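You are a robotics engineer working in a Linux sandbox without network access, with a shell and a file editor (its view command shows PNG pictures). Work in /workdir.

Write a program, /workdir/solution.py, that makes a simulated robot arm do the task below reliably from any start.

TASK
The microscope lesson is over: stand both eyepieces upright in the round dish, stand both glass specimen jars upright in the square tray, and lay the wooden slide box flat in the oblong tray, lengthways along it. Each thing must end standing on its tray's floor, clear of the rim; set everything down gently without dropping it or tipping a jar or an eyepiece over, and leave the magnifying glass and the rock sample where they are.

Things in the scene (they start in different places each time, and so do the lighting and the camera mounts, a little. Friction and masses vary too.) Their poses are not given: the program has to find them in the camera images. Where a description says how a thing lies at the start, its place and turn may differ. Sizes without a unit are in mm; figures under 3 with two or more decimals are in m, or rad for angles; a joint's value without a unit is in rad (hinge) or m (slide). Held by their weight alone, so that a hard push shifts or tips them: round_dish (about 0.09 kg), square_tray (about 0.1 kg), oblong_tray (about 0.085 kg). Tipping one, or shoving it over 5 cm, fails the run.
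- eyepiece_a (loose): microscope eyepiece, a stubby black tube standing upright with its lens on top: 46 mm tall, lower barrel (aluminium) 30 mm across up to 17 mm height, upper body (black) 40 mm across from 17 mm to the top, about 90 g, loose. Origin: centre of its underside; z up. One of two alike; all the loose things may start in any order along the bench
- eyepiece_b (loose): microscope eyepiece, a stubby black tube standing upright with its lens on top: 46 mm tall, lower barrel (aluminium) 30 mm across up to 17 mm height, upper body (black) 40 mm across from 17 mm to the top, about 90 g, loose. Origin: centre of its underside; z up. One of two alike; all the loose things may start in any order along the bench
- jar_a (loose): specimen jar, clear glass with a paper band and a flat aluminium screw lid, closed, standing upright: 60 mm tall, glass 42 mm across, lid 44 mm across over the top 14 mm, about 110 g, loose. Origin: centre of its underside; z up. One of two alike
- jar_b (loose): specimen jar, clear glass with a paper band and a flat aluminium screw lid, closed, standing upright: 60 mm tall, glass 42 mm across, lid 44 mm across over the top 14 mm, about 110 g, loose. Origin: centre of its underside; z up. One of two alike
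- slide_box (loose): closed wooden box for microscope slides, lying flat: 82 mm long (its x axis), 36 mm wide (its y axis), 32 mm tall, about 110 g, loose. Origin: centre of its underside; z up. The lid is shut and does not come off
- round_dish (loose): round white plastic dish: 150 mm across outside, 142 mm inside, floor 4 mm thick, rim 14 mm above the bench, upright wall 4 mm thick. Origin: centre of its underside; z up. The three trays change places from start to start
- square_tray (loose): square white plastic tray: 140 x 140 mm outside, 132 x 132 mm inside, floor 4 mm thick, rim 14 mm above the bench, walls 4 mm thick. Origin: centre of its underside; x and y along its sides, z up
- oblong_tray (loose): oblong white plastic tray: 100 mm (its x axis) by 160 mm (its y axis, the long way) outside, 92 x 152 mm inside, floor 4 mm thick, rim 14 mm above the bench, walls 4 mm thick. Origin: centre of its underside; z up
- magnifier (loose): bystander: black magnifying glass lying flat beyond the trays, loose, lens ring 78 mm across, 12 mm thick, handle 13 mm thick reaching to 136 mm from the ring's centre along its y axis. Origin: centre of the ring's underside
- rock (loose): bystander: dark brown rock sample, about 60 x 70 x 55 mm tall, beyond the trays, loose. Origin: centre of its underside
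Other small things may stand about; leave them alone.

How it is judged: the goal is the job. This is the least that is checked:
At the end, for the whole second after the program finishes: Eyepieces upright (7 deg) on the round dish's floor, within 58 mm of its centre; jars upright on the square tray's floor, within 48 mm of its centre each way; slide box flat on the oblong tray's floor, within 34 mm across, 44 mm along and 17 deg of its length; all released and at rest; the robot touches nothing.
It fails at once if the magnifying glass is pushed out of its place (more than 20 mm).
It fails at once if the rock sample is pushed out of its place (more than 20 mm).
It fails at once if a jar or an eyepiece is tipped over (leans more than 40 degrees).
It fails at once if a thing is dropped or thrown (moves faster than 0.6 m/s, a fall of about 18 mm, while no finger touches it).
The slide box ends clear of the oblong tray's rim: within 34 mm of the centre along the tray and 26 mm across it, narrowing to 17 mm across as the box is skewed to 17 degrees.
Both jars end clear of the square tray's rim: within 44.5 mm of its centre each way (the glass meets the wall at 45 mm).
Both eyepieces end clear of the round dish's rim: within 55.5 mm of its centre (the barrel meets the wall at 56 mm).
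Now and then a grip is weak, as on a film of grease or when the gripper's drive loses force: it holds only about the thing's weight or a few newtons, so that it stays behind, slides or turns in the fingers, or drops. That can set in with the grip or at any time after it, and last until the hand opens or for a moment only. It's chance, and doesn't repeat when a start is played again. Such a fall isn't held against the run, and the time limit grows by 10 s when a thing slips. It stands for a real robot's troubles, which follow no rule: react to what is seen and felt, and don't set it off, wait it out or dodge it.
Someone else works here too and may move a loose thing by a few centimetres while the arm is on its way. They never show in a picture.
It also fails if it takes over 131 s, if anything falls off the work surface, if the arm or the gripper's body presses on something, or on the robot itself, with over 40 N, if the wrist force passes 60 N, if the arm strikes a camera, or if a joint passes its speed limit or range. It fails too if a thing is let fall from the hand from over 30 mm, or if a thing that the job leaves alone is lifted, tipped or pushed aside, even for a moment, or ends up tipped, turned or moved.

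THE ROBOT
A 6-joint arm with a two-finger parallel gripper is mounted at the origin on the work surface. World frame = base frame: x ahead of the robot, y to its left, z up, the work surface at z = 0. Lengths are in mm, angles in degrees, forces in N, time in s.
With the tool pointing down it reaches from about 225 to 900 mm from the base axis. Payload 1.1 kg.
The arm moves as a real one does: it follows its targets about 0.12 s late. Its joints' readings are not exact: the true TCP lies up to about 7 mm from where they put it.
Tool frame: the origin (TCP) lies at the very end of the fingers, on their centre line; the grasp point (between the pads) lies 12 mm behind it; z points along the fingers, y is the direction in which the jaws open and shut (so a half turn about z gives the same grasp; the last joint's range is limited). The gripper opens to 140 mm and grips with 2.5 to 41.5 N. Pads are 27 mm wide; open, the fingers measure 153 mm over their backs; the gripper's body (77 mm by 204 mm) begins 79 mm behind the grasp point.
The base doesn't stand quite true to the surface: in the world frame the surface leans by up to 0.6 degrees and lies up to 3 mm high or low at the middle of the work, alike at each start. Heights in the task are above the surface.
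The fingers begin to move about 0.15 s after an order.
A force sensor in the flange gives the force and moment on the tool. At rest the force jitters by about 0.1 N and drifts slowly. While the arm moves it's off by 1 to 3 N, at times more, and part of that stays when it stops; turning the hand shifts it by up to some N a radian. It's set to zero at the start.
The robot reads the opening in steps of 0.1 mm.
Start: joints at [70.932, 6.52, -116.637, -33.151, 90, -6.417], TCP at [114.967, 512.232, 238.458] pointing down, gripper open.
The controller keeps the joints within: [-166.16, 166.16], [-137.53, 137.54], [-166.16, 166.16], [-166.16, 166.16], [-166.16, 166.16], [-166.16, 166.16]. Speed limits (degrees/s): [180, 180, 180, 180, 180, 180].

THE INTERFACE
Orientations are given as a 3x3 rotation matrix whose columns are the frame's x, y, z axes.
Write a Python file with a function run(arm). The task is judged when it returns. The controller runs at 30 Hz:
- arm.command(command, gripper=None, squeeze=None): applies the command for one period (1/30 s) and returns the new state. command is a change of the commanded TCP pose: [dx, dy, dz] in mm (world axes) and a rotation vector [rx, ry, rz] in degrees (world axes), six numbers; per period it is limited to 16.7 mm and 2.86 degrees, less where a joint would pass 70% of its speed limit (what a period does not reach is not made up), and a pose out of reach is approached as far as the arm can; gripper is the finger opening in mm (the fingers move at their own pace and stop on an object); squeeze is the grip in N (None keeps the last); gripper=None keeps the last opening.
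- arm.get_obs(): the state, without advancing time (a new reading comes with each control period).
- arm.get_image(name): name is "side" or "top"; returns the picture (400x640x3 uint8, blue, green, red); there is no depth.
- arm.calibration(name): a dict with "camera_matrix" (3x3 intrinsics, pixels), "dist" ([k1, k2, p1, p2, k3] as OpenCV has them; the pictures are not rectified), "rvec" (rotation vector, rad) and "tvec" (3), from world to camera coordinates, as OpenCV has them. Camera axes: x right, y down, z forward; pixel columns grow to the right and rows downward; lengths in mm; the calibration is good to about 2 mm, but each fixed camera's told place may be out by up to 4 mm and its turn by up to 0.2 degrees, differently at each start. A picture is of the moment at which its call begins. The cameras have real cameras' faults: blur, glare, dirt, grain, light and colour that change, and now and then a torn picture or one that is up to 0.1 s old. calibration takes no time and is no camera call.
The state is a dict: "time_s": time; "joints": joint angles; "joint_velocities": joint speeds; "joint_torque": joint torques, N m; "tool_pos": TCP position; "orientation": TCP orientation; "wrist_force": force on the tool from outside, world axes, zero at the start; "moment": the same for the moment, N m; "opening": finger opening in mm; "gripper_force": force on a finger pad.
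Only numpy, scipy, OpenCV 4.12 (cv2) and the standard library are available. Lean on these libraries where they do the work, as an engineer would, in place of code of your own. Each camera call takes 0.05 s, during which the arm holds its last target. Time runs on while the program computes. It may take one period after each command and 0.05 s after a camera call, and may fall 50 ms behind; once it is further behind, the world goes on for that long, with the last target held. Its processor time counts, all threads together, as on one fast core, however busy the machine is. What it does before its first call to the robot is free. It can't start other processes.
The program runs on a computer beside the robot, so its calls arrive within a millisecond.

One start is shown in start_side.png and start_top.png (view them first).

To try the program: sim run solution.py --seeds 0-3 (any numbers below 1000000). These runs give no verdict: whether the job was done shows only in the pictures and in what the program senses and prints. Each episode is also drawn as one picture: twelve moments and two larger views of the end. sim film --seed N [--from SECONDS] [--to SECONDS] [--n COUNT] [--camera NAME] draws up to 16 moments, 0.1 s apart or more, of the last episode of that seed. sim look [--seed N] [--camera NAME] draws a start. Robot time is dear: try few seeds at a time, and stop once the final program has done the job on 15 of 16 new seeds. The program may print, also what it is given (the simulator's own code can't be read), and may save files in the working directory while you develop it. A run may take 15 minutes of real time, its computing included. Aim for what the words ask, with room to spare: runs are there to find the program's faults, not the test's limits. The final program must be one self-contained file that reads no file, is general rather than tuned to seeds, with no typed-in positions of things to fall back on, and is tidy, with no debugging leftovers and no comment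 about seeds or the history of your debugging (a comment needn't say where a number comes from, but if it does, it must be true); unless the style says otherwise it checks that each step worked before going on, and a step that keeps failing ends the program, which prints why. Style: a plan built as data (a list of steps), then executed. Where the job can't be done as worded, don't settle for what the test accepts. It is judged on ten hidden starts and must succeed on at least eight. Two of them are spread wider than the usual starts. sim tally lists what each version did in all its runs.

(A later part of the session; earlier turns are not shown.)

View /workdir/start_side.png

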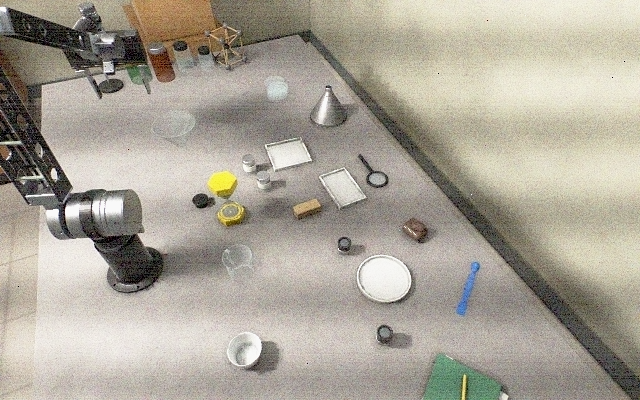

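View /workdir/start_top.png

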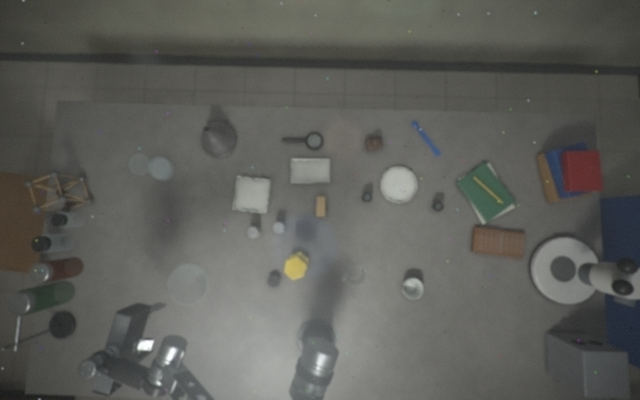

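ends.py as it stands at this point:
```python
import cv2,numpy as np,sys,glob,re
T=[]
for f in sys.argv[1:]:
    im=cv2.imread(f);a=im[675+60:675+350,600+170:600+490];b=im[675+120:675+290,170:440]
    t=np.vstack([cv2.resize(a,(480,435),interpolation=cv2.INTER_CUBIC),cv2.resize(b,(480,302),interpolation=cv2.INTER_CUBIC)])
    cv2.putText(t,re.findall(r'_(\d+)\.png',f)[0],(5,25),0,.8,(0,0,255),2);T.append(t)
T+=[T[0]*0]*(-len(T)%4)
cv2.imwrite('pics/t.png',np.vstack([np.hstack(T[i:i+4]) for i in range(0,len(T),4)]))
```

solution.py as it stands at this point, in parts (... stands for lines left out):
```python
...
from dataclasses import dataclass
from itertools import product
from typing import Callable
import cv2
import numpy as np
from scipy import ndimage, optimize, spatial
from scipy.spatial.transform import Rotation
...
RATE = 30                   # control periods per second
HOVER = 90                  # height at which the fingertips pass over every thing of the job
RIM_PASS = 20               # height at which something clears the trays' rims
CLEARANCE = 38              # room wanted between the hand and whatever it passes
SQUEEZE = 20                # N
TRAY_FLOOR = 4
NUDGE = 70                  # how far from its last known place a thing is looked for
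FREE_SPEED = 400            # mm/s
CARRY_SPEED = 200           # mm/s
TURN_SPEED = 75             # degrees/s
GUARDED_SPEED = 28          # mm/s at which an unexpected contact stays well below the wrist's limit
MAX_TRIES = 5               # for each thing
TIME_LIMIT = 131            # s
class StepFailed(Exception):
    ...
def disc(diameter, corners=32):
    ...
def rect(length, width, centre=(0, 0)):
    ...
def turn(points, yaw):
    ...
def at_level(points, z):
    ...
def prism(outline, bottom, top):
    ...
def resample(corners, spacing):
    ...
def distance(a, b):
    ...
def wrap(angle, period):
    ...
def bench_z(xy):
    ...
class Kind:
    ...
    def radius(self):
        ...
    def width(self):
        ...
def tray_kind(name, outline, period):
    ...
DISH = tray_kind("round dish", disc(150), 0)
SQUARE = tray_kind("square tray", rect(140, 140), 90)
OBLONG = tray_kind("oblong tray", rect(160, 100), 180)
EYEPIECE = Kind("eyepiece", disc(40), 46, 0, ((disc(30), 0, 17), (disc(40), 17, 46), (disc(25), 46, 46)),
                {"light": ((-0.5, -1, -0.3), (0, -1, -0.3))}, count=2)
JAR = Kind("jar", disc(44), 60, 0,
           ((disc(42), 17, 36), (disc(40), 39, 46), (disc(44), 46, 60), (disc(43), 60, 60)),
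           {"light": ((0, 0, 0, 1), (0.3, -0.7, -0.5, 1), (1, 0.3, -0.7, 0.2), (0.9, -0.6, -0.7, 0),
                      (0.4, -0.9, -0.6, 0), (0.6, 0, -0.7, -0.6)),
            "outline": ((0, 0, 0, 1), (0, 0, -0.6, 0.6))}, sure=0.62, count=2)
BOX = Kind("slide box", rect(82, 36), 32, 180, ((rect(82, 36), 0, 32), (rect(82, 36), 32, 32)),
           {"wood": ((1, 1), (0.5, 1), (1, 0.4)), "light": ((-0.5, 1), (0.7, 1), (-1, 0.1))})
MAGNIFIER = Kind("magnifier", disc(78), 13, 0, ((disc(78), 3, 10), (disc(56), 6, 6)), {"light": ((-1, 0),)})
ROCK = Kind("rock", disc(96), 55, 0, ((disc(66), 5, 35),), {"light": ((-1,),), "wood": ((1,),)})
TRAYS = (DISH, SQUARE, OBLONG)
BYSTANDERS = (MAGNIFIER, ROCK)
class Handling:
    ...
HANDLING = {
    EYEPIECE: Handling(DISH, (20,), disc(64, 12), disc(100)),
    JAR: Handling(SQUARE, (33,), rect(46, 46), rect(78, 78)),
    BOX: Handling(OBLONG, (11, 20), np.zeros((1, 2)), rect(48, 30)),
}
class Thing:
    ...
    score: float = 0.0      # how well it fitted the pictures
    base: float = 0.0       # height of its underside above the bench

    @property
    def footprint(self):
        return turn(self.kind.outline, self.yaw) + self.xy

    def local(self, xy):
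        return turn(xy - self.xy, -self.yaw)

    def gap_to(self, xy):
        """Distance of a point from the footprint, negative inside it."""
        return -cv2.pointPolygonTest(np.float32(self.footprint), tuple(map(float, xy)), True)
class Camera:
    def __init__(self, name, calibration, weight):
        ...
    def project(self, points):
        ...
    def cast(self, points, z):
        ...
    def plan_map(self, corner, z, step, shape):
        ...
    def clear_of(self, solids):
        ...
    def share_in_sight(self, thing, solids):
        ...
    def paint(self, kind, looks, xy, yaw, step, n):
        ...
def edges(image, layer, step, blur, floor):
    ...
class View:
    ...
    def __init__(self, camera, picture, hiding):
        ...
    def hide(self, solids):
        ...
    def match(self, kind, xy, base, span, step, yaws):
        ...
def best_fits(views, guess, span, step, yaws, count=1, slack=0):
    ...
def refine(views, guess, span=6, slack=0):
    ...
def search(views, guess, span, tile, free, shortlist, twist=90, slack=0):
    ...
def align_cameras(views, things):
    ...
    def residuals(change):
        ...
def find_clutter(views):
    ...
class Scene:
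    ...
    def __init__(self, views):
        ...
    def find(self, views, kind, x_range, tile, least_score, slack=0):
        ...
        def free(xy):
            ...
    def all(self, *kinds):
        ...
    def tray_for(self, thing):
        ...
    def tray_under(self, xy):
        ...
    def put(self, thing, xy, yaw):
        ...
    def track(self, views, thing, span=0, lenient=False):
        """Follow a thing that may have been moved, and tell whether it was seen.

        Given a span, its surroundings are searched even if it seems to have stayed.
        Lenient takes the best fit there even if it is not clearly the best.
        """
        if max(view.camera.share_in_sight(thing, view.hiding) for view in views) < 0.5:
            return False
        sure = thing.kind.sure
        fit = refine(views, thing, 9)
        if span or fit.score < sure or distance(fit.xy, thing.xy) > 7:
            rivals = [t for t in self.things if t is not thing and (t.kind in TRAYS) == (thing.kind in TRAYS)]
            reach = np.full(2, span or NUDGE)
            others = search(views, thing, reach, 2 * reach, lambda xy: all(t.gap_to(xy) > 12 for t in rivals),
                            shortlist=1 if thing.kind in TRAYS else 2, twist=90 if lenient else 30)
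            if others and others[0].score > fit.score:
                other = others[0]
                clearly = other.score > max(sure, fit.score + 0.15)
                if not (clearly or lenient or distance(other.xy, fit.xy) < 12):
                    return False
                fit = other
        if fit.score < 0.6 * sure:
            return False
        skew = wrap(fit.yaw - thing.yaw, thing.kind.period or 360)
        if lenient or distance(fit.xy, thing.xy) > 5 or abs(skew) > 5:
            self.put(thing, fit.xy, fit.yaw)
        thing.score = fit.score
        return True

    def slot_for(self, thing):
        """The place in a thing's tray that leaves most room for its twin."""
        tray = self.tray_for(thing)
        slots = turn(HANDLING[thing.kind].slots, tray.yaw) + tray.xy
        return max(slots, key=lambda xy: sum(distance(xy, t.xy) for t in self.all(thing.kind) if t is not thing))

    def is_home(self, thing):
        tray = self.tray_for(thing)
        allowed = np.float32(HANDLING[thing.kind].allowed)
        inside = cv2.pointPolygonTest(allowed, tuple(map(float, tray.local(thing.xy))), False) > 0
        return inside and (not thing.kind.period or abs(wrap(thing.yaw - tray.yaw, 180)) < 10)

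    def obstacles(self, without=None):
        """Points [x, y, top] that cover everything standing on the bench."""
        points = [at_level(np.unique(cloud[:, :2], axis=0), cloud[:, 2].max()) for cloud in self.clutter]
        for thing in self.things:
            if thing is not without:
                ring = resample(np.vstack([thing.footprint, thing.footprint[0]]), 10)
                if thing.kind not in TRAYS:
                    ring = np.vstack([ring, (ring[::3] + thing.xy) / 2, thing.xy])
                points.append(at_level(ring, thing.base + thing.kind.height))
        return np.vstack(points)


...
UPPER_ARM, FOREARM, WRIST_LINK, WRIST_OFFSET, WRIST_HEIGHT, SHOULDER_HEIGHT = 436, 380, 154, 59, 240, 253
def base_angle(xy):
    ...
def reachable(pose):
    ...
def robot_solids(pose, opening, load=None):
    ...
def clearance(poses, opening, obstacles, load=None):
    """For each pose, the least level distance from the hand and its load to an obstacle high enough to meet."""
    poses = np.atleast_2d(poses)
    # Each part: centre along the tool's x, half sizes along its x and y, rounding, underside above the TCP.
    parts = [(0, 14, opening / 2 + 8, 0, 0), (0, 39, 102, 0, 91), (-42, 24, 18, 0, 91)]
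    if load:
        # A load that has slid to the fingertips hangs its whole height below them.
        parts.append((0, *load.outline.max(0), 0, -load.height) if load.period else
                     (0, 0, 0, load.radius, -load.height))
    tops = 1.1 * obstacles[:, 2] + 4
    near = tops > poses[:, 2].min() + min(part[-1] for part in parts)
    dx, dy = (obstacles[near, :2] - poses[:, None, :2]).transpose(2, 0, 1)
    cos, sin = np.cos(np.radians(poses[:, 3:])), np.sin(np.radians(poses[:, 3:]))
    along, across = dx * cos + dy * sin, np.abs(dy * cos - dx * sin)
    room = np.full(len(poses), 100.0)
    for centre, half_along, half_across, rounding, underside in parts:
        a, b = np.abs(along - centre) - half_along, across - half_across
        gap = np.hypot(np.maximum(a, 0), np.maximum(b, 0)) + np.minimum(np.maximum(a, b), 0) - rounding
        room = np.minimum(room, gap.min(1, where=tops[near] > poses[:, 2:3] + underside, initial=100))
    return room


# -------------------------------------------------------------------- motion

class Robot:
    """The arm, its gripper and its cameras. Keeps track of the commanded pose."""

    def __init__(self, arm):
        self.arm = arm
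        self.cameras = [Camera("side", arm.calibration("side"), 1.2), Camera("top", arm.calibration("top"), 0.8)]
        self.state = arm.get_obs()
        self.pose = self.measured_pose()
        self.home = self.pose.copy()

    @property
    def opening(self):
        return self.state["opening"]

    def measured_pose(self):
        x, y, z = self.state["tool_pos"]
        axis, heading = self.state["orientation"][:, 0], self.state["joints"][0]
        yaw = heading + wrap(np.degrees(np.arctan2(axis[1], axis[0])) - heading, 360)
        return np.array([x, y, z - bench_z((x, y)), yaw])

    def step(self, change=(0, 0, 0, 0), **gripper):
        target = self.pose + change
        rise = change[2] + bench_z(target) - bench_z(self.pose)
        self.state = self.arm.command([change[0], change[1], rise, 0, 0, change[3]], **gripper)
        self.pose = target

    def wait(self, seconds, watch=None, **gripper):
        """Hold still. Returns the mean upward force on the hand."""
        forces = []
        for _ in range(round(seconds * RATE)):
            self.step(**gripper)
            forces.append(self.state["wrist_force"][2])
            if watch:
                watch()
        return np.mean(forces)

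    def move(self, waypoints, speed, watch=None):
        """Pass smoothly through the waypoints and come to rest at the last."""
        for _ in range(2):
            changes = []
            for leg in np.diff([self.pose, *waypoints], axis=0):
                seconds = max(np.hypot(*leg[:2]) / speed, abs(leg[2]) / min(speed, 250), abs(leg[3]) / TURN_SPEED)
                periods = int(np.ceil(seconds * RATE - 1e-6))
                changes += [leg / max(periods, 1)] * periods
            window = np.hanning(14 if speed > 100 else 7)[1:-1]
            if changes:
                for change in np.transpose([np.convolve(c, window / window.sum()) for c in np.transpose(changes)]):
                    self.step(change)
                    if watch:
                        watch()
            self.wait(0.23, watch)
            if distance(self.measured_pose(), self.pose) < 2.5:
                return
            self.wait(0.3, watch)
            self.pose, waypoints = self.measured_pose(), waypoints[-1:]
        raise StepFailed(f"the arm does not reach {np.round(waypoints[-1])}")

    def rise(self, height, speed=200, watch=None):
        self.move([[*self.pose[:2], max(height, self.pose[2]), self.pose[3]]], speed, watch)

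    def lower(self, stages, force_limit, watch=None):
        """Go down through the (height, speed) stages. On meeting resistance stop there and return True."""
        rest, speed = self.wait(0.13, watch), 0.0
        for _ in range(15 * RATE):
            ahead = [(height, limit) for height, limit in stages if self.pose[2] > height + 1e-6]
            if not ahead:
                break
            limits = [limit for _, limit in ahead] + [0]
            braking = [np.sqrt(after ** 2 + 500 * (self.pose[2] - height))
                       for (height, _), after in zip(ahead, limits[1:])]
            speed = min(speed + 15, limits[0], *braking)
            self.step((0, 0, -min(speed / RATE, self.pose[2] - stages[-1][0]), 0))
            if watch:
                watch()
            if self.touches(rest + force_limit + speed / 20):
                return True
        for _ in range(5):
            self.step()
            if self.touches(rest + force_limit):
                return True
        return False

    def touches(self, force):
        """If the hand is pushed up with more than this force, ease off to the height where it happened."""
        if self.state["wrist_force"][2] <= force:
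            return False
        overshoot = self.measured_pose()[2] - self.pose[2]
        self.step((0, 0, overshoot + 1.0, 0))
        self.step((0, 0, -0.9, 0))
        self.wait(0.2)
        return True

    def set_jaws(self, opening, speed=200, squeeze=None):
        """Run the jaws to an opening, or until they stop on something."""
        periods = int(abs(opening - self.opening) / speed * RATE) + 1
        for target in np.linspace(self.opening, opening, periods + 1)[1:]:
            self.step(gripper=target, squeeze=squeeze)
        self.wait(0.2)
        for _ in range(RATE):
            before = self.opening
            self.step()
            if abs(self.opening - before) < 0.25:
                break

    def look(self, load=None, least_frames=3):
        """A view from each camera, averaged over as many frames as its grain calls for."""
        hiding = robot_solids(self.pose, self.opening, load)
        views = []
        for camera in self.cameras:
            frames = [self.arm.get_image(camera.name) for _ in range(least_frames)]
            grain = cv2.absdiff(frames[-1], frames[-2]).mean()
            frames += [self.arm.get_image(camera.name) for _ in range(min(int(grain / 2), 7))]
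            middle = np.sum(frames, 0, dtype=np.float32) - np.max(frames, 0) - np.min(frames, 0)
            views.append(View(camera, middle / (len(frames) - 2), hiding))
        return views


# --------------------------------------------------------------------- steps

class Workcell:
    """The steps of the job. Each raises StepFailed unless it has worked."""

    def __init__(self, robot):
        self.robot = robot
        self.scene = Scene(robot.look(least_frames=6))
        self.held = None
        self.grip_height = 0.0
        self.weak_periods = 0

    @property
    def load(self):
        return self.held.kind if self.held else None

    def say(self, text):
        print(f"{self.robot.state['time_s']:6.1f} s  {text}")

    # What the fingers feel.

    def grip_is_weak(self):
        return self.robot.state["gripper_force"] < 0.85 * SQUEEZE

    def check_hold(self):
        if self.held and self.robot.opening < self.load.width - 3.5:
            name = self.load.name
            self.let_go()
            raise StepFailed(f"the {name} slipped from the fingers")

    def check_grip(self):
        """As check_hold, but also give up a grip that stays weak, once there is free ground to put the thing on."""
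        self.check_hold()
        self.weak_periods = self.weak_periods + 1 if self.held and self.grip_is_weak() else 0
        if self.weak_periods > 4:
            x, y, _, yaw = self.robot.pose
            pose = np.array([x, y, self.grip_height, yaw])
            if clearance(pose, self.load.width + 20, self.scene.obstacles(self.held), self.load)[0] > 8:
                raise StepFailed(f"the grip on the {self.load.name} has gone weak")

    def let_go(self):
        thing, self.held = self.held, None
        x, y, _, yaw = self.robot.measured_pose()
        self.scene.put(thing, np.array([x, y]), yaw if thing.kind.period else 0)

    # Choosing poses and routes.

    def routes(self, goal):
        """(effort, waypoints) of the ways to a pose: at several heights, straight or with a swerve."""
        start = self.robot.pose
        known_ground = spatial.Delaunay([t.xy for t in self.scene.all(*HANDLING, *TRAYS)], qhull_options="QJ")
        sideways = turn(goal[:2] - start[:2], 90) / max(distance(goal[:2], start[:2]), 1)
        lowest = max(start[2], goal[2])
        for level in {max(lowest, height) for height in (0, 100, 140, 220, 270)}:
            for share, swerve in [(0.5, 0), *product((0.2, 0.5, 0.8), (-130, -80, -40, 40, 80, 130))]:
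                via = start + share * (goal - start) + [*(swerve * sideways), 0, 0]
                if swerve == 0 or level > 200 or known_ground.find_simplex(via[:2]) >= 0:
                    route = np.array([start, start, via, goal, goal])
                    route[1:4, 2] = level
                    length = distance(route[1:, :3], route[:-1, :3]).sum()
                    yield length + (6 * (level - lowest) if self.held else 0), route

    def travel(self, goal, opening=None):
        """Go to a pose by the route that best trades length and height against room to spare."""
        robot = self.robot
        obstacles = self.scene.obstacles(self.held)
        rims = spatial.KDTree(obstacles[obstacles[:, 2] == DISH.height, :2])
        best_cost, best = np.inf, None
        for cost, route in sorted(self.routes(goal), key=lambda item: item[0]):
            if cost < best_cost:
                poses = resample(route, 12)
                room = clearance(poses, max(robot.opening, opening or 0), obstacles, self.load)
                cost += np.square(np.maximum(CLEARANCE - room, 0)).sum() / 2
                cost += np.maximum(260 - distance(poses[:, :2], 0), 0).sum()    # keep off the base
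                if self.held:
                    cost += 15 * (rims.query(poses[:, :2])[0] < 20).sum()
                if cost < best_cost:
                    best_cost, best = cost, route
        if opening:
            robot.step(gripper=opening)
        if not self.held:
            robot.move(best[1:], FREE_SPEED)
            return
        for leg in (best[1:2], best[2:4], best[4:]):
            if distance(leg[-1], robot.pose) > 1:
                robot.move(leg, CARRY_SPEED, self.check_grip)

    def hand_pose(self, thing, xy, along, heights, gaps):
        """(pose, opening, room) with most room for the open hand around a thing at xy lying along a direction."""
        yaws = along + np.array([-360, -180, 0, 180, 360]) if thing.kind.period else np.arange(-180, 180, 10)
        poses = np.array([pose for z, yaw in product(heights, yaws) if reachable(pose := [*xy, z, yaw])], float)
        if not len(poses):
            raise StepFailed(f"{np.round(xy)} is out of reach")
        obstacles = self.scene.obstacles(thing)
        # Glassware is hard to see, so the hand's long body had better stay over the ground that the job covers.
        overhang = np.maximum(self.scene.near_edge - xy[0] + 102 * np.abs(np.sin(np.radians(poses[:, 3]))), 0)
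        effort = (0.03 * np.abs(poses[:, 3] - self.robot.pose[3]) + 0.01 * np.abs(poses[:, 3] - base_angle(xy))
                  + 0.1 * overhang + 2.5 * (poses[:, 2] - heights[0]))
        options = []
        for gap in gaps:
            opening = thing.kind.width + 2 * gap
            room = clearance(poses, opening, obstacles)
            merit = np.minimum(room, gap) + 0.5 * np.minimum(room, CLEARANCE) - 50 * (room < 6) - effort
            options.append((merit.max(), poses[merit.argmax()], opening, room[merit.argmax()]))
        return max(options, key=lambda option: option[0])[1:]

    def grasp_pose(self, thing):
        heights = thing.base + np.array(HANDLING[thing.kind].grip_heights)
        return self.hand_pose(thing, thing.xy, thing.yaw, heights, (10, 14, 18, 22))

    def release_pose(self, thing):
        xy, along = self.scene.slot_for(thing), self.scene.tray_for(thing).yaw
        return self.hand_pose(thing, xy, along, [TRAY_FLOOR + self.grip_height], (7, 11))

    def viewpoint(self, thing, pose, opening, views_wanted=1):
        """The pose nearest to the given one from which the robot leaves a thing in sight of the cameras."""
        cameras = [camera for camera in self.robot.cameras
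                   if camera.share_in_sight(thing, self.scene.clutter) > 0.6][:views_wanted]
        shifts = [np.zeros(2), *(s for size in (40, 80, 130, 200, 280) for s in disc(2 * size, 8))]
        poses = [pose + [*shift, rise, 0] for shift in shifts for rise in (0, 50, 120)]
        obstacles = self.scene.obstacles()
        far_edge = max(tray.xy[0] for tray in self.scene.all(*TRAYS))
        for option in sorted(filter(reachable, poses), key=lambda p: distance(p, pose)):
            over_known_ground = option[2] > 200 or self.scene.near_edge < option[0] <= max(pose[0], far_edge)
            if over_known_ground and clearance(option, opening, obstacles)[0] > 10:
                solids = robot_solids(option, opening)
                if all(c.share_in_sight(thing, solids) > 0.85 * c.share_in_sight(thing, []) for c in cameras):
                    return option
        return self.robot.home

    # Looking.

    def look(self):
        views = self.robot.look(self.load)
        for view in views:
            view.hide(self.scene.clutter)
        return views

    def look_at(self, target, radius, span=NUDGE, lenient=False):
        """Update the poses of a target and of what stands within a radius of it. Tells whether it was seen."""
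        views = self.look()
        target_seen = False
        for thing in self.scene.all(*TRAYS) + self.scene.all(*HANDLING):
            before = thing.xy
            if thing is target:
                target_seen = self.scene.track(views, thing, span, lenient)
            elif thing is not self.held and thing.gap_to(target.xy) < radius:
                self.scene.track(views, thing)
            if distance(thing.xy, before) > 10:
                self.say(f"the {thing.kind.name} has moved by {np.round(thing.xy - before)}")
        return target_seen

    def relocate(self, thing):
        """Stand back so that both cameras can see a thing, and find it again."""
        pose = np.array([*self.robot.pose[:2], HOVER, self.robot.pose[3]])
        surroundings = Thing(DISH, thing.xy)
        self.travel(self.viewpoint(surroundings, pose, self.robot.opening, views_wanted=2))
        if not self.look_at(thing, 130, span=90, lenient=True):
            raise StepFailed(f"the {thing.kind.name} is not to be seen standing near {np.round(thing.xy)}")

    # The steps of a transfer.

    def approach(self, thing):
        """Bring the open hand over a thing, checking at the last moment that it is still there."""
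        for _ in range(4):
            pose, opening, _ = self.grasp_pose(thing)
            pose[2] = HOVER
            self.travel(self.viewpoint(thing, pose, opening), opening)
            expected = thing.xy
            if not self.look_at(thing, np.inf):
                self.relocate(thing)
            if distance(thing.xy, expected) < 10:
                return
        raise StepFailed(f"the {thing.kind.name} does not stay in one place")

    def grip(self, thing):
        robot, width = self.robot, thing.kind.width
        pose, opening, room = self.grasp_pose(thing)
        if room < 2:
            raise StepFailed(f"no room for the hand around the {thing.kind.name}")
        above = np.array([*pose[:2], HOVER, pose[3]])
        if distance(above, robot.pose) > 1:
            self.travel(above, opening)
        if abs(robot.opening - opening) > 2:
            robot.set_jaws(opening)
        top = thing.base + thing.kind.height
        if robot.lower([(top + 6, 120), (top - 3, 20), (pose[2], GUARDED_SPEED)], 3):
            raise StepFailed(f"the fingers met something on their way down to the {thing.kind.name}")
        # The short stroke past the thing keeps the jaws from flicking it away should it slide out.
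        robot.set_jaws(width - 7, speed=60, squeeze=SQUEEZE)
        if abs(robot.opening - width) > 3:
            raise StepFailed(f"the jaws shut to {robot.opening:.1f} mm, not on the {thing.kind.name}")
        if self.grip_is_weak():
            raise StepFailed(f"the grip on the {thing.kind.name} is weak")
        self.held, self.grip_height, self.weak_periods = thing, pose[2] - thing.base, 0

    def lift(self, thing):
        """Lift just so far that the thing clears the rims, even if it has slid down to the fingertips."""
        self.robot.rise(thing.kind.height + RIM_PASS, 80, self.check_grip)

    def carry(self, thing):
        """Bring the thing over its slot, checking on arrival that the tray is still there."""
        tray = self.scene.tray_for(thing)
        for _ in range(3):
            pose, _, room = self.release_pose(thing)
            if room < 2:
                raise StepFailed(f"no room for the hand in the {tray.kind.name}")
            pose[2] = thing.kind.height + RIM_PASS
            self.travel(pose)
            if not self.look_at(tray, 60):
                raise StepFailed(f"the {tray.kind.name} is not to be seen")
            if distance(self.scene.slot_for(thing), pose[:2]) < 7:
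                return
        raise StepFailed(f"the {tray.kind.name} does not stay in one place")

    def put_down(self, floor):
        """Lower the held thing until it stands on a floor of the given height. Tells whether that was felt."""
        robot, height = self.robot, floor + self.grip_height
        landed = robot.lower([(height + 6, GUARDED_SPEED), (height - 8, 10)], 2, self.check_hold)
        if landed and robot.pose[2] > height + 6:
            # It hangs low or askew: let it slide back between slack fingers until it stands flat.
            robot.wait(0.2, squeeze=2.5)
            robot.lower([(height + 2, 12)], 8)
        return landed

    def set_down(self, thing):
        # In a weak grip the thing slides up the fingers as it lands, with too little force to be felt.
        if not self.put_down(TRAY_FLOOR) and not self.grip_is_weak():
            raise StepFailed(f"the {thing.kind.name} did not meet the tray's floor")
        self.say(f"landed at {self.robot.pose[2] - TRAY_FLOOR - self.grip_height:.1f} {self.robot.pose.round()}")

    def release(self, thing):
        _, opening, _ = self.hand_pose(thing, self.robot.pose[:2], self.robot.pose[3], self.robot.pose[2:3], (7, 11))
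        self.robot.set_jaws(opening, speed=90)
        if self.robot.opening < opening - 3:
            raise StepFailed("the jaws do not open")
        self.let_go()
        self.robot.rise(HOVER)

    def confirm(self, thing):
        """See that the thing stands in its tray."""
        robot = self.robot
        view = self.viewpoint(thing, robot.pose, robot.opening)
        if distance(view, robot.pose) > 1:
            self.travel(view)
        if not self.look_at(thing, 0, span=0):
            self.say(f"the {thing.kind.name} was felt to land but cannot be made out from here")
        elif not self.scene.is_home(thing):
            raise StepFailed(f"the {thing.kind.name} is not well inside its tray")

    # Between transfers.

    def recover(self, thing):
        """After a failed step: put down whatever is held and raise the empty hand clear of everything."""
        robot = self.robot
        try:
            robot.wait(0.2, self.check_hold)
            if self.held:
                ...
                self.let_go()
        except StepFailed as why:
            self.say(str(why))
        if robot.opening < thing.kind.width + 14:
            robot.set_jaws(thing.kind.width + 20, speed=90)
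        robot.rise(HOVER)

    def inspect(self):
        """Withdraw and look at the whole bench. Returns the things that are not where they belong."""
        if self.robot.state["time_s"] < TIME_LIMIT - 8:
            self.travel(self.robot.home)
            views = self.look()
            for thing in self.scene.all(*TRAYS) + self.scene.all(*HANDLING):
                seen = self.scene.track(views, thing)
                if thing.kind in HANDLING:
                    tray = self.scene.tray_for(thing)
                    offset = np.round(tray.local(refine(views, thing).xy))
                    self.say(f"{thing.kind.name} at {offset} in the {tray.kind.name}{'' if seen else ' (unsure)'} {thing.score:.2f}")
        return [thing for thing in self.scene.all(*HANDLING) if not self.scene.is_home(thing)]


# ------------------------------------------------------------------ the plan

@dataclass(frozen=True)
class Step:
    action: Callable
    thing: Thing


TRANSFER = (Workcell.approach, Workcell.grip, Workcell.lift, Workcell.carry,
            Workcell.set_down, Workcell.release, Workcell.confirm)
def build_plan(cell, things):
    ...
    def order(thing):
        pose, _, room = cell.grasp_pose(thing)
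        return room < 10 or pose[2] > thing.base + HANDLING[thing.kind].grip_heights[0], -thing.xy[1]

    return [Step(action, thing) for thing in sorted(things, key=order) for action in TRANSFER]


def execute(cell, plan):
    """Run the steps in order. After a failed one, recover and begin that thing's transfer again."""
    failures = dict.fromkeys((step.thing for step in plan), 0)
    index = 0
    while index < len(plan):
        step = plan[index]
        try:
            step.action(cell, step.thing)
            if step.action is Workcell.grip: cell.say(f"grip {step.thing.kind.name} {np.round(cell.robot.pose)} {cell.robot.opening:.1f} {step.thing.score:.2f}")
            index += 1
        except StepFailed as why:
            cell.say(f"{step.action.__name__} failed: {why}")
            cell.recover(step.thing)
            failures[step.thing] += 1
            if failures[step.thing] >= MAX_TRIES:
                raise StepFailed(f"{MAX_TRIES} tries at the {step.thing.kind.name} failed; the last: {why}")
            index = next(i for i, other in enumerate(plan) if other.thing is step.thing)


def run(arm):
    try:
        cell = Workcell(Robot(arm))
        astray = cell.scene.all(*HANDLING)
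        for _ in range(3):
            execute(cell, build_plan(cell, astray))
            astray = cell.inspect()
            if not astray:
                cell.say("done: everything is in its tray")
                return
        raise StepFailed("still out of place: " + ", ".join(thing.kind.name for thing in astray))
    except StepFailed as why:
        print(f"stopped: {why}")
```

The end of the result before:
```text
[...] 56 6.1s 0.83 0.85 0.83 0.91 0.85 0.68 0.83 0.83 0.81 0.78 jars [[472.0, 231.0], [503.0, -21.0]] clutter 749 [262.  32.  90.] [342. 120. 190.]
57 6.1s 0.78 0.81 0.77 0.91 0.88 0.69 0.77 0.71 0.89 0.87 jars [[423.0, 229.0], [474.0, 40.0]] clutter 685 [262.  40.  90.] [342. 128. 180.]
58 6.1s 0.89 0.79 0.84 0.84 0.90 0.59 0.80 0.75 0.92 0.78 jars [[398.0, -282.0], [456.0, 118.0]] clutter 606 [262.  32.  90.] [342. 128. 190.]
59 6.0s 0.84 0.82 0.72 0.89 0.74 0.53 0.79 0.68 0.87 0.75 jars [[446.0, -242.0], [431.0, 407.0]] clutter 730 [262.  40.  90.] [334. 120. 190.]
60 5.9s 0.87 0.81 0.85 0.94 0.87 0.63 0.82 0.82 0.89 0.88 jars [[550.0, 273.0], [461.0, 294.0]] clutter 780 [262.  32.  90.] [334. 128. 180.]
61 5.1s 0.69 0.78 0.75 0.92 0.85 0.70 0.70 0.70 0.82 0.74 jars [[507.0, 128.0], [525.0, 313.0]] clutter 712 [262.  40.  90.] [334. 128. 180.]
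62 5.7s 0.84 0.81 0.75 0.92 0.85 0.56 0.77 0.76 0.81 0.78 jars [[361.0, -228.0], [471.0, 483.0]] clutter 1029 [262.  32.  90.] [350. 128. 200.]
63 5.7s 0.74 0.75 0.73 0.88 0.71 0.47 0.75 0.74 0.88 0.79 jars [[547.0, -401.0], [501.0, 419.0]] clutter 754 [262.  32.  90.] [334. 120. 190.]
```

```bash
cd /workdir; python3 - <<'E'
s=open('solution.py').read()
def rep(a,b):
    global s
    assert s.count(a)==1,(s.count(a),a)
    s=s.replace(a,b)
def between(a,b,new):
    global s
    i=s.index(a);j=s.index(b,i) if b else len(s)
    s=s[:i]+new+s[j:]
rep("shortlist=1 if thing.kind in TRAYS else 2, twist=90 if lenient else 30)","shortlist=2, twist=30 if thing.kind in TRAYS else 90)")
rep('''    def local(self, xy):''','''    @property
    def ring(self):
        """Points all along the edge of the footprint."""
        return resample(np.vstack([self.footprint, self.footprint[0]]), 10)

    def local(self, xy):''')
rep("ring = resample(np.vstack([thing.footprint, thing.footprint[0]]), 10)\n                if","ring = thing.ring\n                if")
rep("spatial.KDTree(obstacles[obstacles[:, 2] == DISH.height, :2])","spatial.KDTree(np.vstack([tray.ring for tray in self.scene.all(*TRAYS)]))")
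rep("(rims.query(poses[:, :2])[0] < 20).sum()","(rims.query(poses[:, :2])[0] < 20).sum()     # a thing that fell here would tip")
rep("robot.pose[2] > height + 6:","robot.pose[2] > height + 2.5:")
rep("[(height + 2, 12)]","[(height + 0.5, 12)]")
rep("        thing.score = fit.score\n","")
rep('''        self.say(f"landed at {self.robot.pose[2] - TRAY_FLOOR - self.grip_height:.1f} {self.robot.pose.round()}")
''','''        self.felt_to_land.add(thing)
''')
rep("        self.weak_periods = 0\n\n","        self.weak_periods = 0\n        self.felt_to_land = set()\n\n")
rep("        self.held, self.grip_height, self.weak_periods = thing, pose[2] - thing.base, 0\n","        self.held, self.grip_height, self.weak_periods = thing, pose[2] - thing.base, 0\n        self.felt_to_land.discard(thing)\n")
rep("        self.scene = Scene(robot.look(least_frames=6))\n","        self.scene = self.survey()\n")
rep('''    # What the fingers feel.
''','''    def survey(self):
        for tries_left in (2, 1, 0):
            try:
                return Scene(self.robot.look(least_frames=6))
            except StepFailed as why:
                if not tries_left:
                    raise
                self.say(f"looking again: {why}")

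    # What the fingers feel.
''')
between("    def confirm(","    # Between transfers",'''    def confirm(self, thing):
        """See that the thing stands in its tray. A pale jar may not show there; then its landing must have been felt."""
        robot, tray = self.robot, self.scene.tray_for(thing)
        view = self.viewpoint(thing, robot.pose, robot.opening)
        if distance(view, robot.pose) > 1:
            self.travel(view)
        seen = self.look_at(thing, 0, span=0)
        if not seen and not (thing.kind is JAR and thing in self.felt_to_land):
            raise StepFailed(f"the {thing.kind.name} is not to be seen standing in the {tray.kind.name}")
        if not self.scene.is_home(thing):
            raise StepFailed(f"the {thing.kind.name} is not well inside the {tray.kind.name}")
        self.say(f"{thing.kind.name} {'seen' if seen else 'felt'} to stand in the {tray.kind.name}")

''')
between("    def inspect(","# ------------------------------------------------------------------ the plan",'''    def inspect(self):
        """Withdraw and look at the whole bench, if there is time. Returns the things that are out of place."""
        if self.robot.state["time_s"] < TIME_LIMIT - 8:
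            self.travel(self.robot.home)
            views = self.look()
            for tray in self.scene.all(*TRAYS):
                self.scene.track(views, tray)
            for thing in self.scene.all(*HANDLING):
                tray = self.scene.tray_for(thing)
                if self.scene.track(views, thing):
                    offset = np.round(tray.local(refine(views, thing).xy))
                    self.say(f"{thing.kind.name} is {offset} mm from the centre of the {tray.kind.name}")
                else:
                    self.say(f"{thing.kind.name} does not show clearly in the last pictures")
        return [thing for thing in self.scene.all(*HANDLING) if not self.scene.is_home(thing)]


''')
between("def execute(","def run(",'''def execute(cell, plan):
    """Run the steps in order. After a failed one, recover and take up that thing's transfer again."""
    failures = dict.fromkeys((step.thing for step in plan), 0)
    index = 0
    while index < len(plan):
        step, thing = plan[index], plan[index].thing
        try:
            step.action(cell, thing)
            index += 1
        except StepFailed as why:
            cell.say(f"{step.action.__name__} failed: {why}")
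            cell.recover(thing)
            failures[thing] += 1
            if failures[thing] >= MAX_TRIES:
                raise StepFailed(f"{MAX_TRIES} tries at the {thing.kind.name} failed; the last: {why}")
            arrived = step.action in (Workcell.carry, Workcell.set_down) and cell.scene.is_at_slot(thing)
            index = plan.index(Step(Workcell.confirm if arrived else Workcell.approach, thing))


''')
rep('''    def is_home(self''','''    def is_at_slot(self, thing):
        return distance(thing.xy, self.slot_for(thing)) < 10

    def is_home(self''')
rep('cell.say("done: everything is in its tray")','cell.say("done")')
open('solution.py','w').write(s)
E
cat > inj.py <<'E'
import sys,numpy as np
sys.path.insert(0,'/workdir')
import solution as S
def run(arm):
    W=S.Workcell; cg=W.check_grip; ch=W.check_hold; st={'n':0,'done':set()}
    def drop(self):
        w=self.load.width; print('INJECT drop',self.load.name,self.robot.pose.round()); self.robot.step(gripper=w+6)
        st['q']=4
    step=S.Robot.step
    def step2(self,c=(0,0,0,0),**g):
        if st.get('q'):
            st['q']-=1
            if not st['q']: g=dict(gripper=st['w']-7)
        step(self,c,**g)
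    S.Robot.step=step2
    def check_grip(self):
        if self.held and self.load is S.EYEPIECE and 'c' not in st['done'] and S.distance(self.robot.pose[:2],self.held.xy)>15:
            st['done'].add('c'); st['w']=40; drop(self)
        cg(self)
    W.check_grip=check_grip
    pd=W.put_down
    def put_down(self,floor):
        if self.load is S.JAR and 'd' not in st['done']:
            st['done'].add('d'); st['w']=44; drop(self)
        return pd(self,floor)
    W.put_down=put_down
    gp=W.grasp_pose
    def grasp_pose(self,t):
        p,o,r=gp(self,t)
        if t.kind is S.BOX and sys._getframe(1).f_code.co_name=='grip' and 'm' not in st['done']:
            st['done'].add('m'); print('INJECT miss'); p[:2]+=S.turn([0,o/2-4],p[3])
        return p,o,r
    W.grasp_pose=grasp_pose
    S.run(arm)
E
time sim run inj.py --seeds 14-16
```

```text
seed 14: ran (55.82 s, 7.78 s of it while the program computed)
  peaks (forces smoothed over 0.04 s; joint_speed as a share of its limit): {'wrist_N': 21.18, 'joint_speed': 0.56}
  printed:
    INJECT miss
      10.2 s  grip failed: the fingers met something on their way down to the slide box
      24.8 s  slide box seen to stand in the oblong tray
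    INJECT drop jar [ 706. -161.   80.  -40.]
      38.3 s  set_down failed: the jar slipped from the fingers
      40.6 s  confirm failed: the jar is not to be seen standing in the square tray
      44.6 s  approach failed: the jar is not to be seen standing near [ 706. -161.]
      49.0 s  approach failed: the jar is not to be seen standing near [ 706. -161.]
      53.2 s  approach failed: the jar is not to be seen standing near [ 706. -161.]
    stopped: 5 tries at the jar failed; the last: the jar is not to be seen standing near [ 706. -161.]
seed 15: ran (115.5 s, 11.03 s of it while the program computed)
  peaks (forces smoothed over 0.04 s; joint_speed as a share of its limit): {'wrist_N': 12.38, 'joint_speed': 0.43}
  printed:
    INJECT miss
       8.9 s  grip failed: the fingers met something on their way down to the slide box
      22.8 s  slide box seen to stand in the oblong tray
    INJECT drop jar [ 706. -219.   80.   20.]
      35.3 s  set_down failed: the jar slipped from the fingers
      36.8 s  confirm failed: the jar is not to be seen standing in the square tray
      40.6 s  the jar has moved by [-2. 15.]
      55.9 s  jar felt to stand in the square tray
    INJECT drop eyepiece [441. -21.  66. -30.]
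      64.3 s  carry failed: the grip on the eyepiece has gone weak
      64.4 s  the eyepiece slipped from the fingers
      66.5 s  the eyepiece has moved by [-24. -21.]
      80.6 s  eyepiece seen to stand in the round dish
      95.0 s  jar seen to stand in the square tray
     109.5 s  eyepiece seen to stand in the round dish
     113.4 s  slide box is [7. 6.] mm from the centre of the oblong tray
     113.4 s  eyepiece is [ -4. -33.] mm from the centre of the round dish
     113.4 s  eyepiece is [-0. 33.] mm from the centre of the round dish
     113.4 s  jar is [-23.  24.] mm from the centre of the square tray
     113.4 s  jar is [ 21. -17.] mm from the centre of the square tray
     113.4 s  done
seed 16: ran (101.63 s, 9.65 s of it while the program computed)
  peaks (forces smoothed over 0.04 s; joint_speed as a share of its limit): {'wrist_N': 7.57, 'joint_speed': 0.33}; upsets: ['eyepiece_a was moved 20 mm at 78.4 s']
  printed:
    INJECT miss
       9.8 s  grip failed: the fingers met something on their way down to the slide box
      24.9 s  slide box seen to stand in the oblong tray
    INJECT drop jar [690. -22.  80.  10.]
      36.4 s  set_down failed: the jar slipped from the fingers
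      38.6 s  jar seen to stand in the square tray
    INJECT drop eyepiece [465.  46.  66.  10.]
      46.6 s  carry failed: the grip on the eyepiece has gone weak
      46.7 s  the eyepiece slipped from the fingers
      48.8 s  the eyepiece has moved by [ -9. -33.]
      62.2 s  eyepiece seen to stand in the round dish
      77.2 s  jar seen to stand in the square tray
      79.3 s  the eyepiece has moved by [20. -4.]
      96.5 s  eyepiece seen to stand in the round dish
      99.4 s  slide box is [5. 0.] mm from the centre of the oblong tray
      99.4 s  eyepiece is [ -4. -36.] mm from the centre of the round dish
      99.4 s  eyepiece is [-2. 30.] mm from the centre of the round dish
      99.4 s  jar is [-24. -22.] mm from the centre of the square tray
      99.4 s  jar is [25. 26.] mm from the centre of the square tray
      99.4 s  done
seed 14 drawn, picture: /workdir/pics/film_83_14.png
seed 15 drawn, picture: /workdir/pics/film_83_15.png
seed 16 drawn, picture: /workdir/pics/film_83_16.png
3 run

real	3m21.714s
user	0m0.035s
sys	0m0.011s
```

View /workdir/pics/film_83_14.png

```bash
cd /workdir; python3 ends.py pics/film_83_{14,15,16}.png
```

View /workdir/pics/t.png

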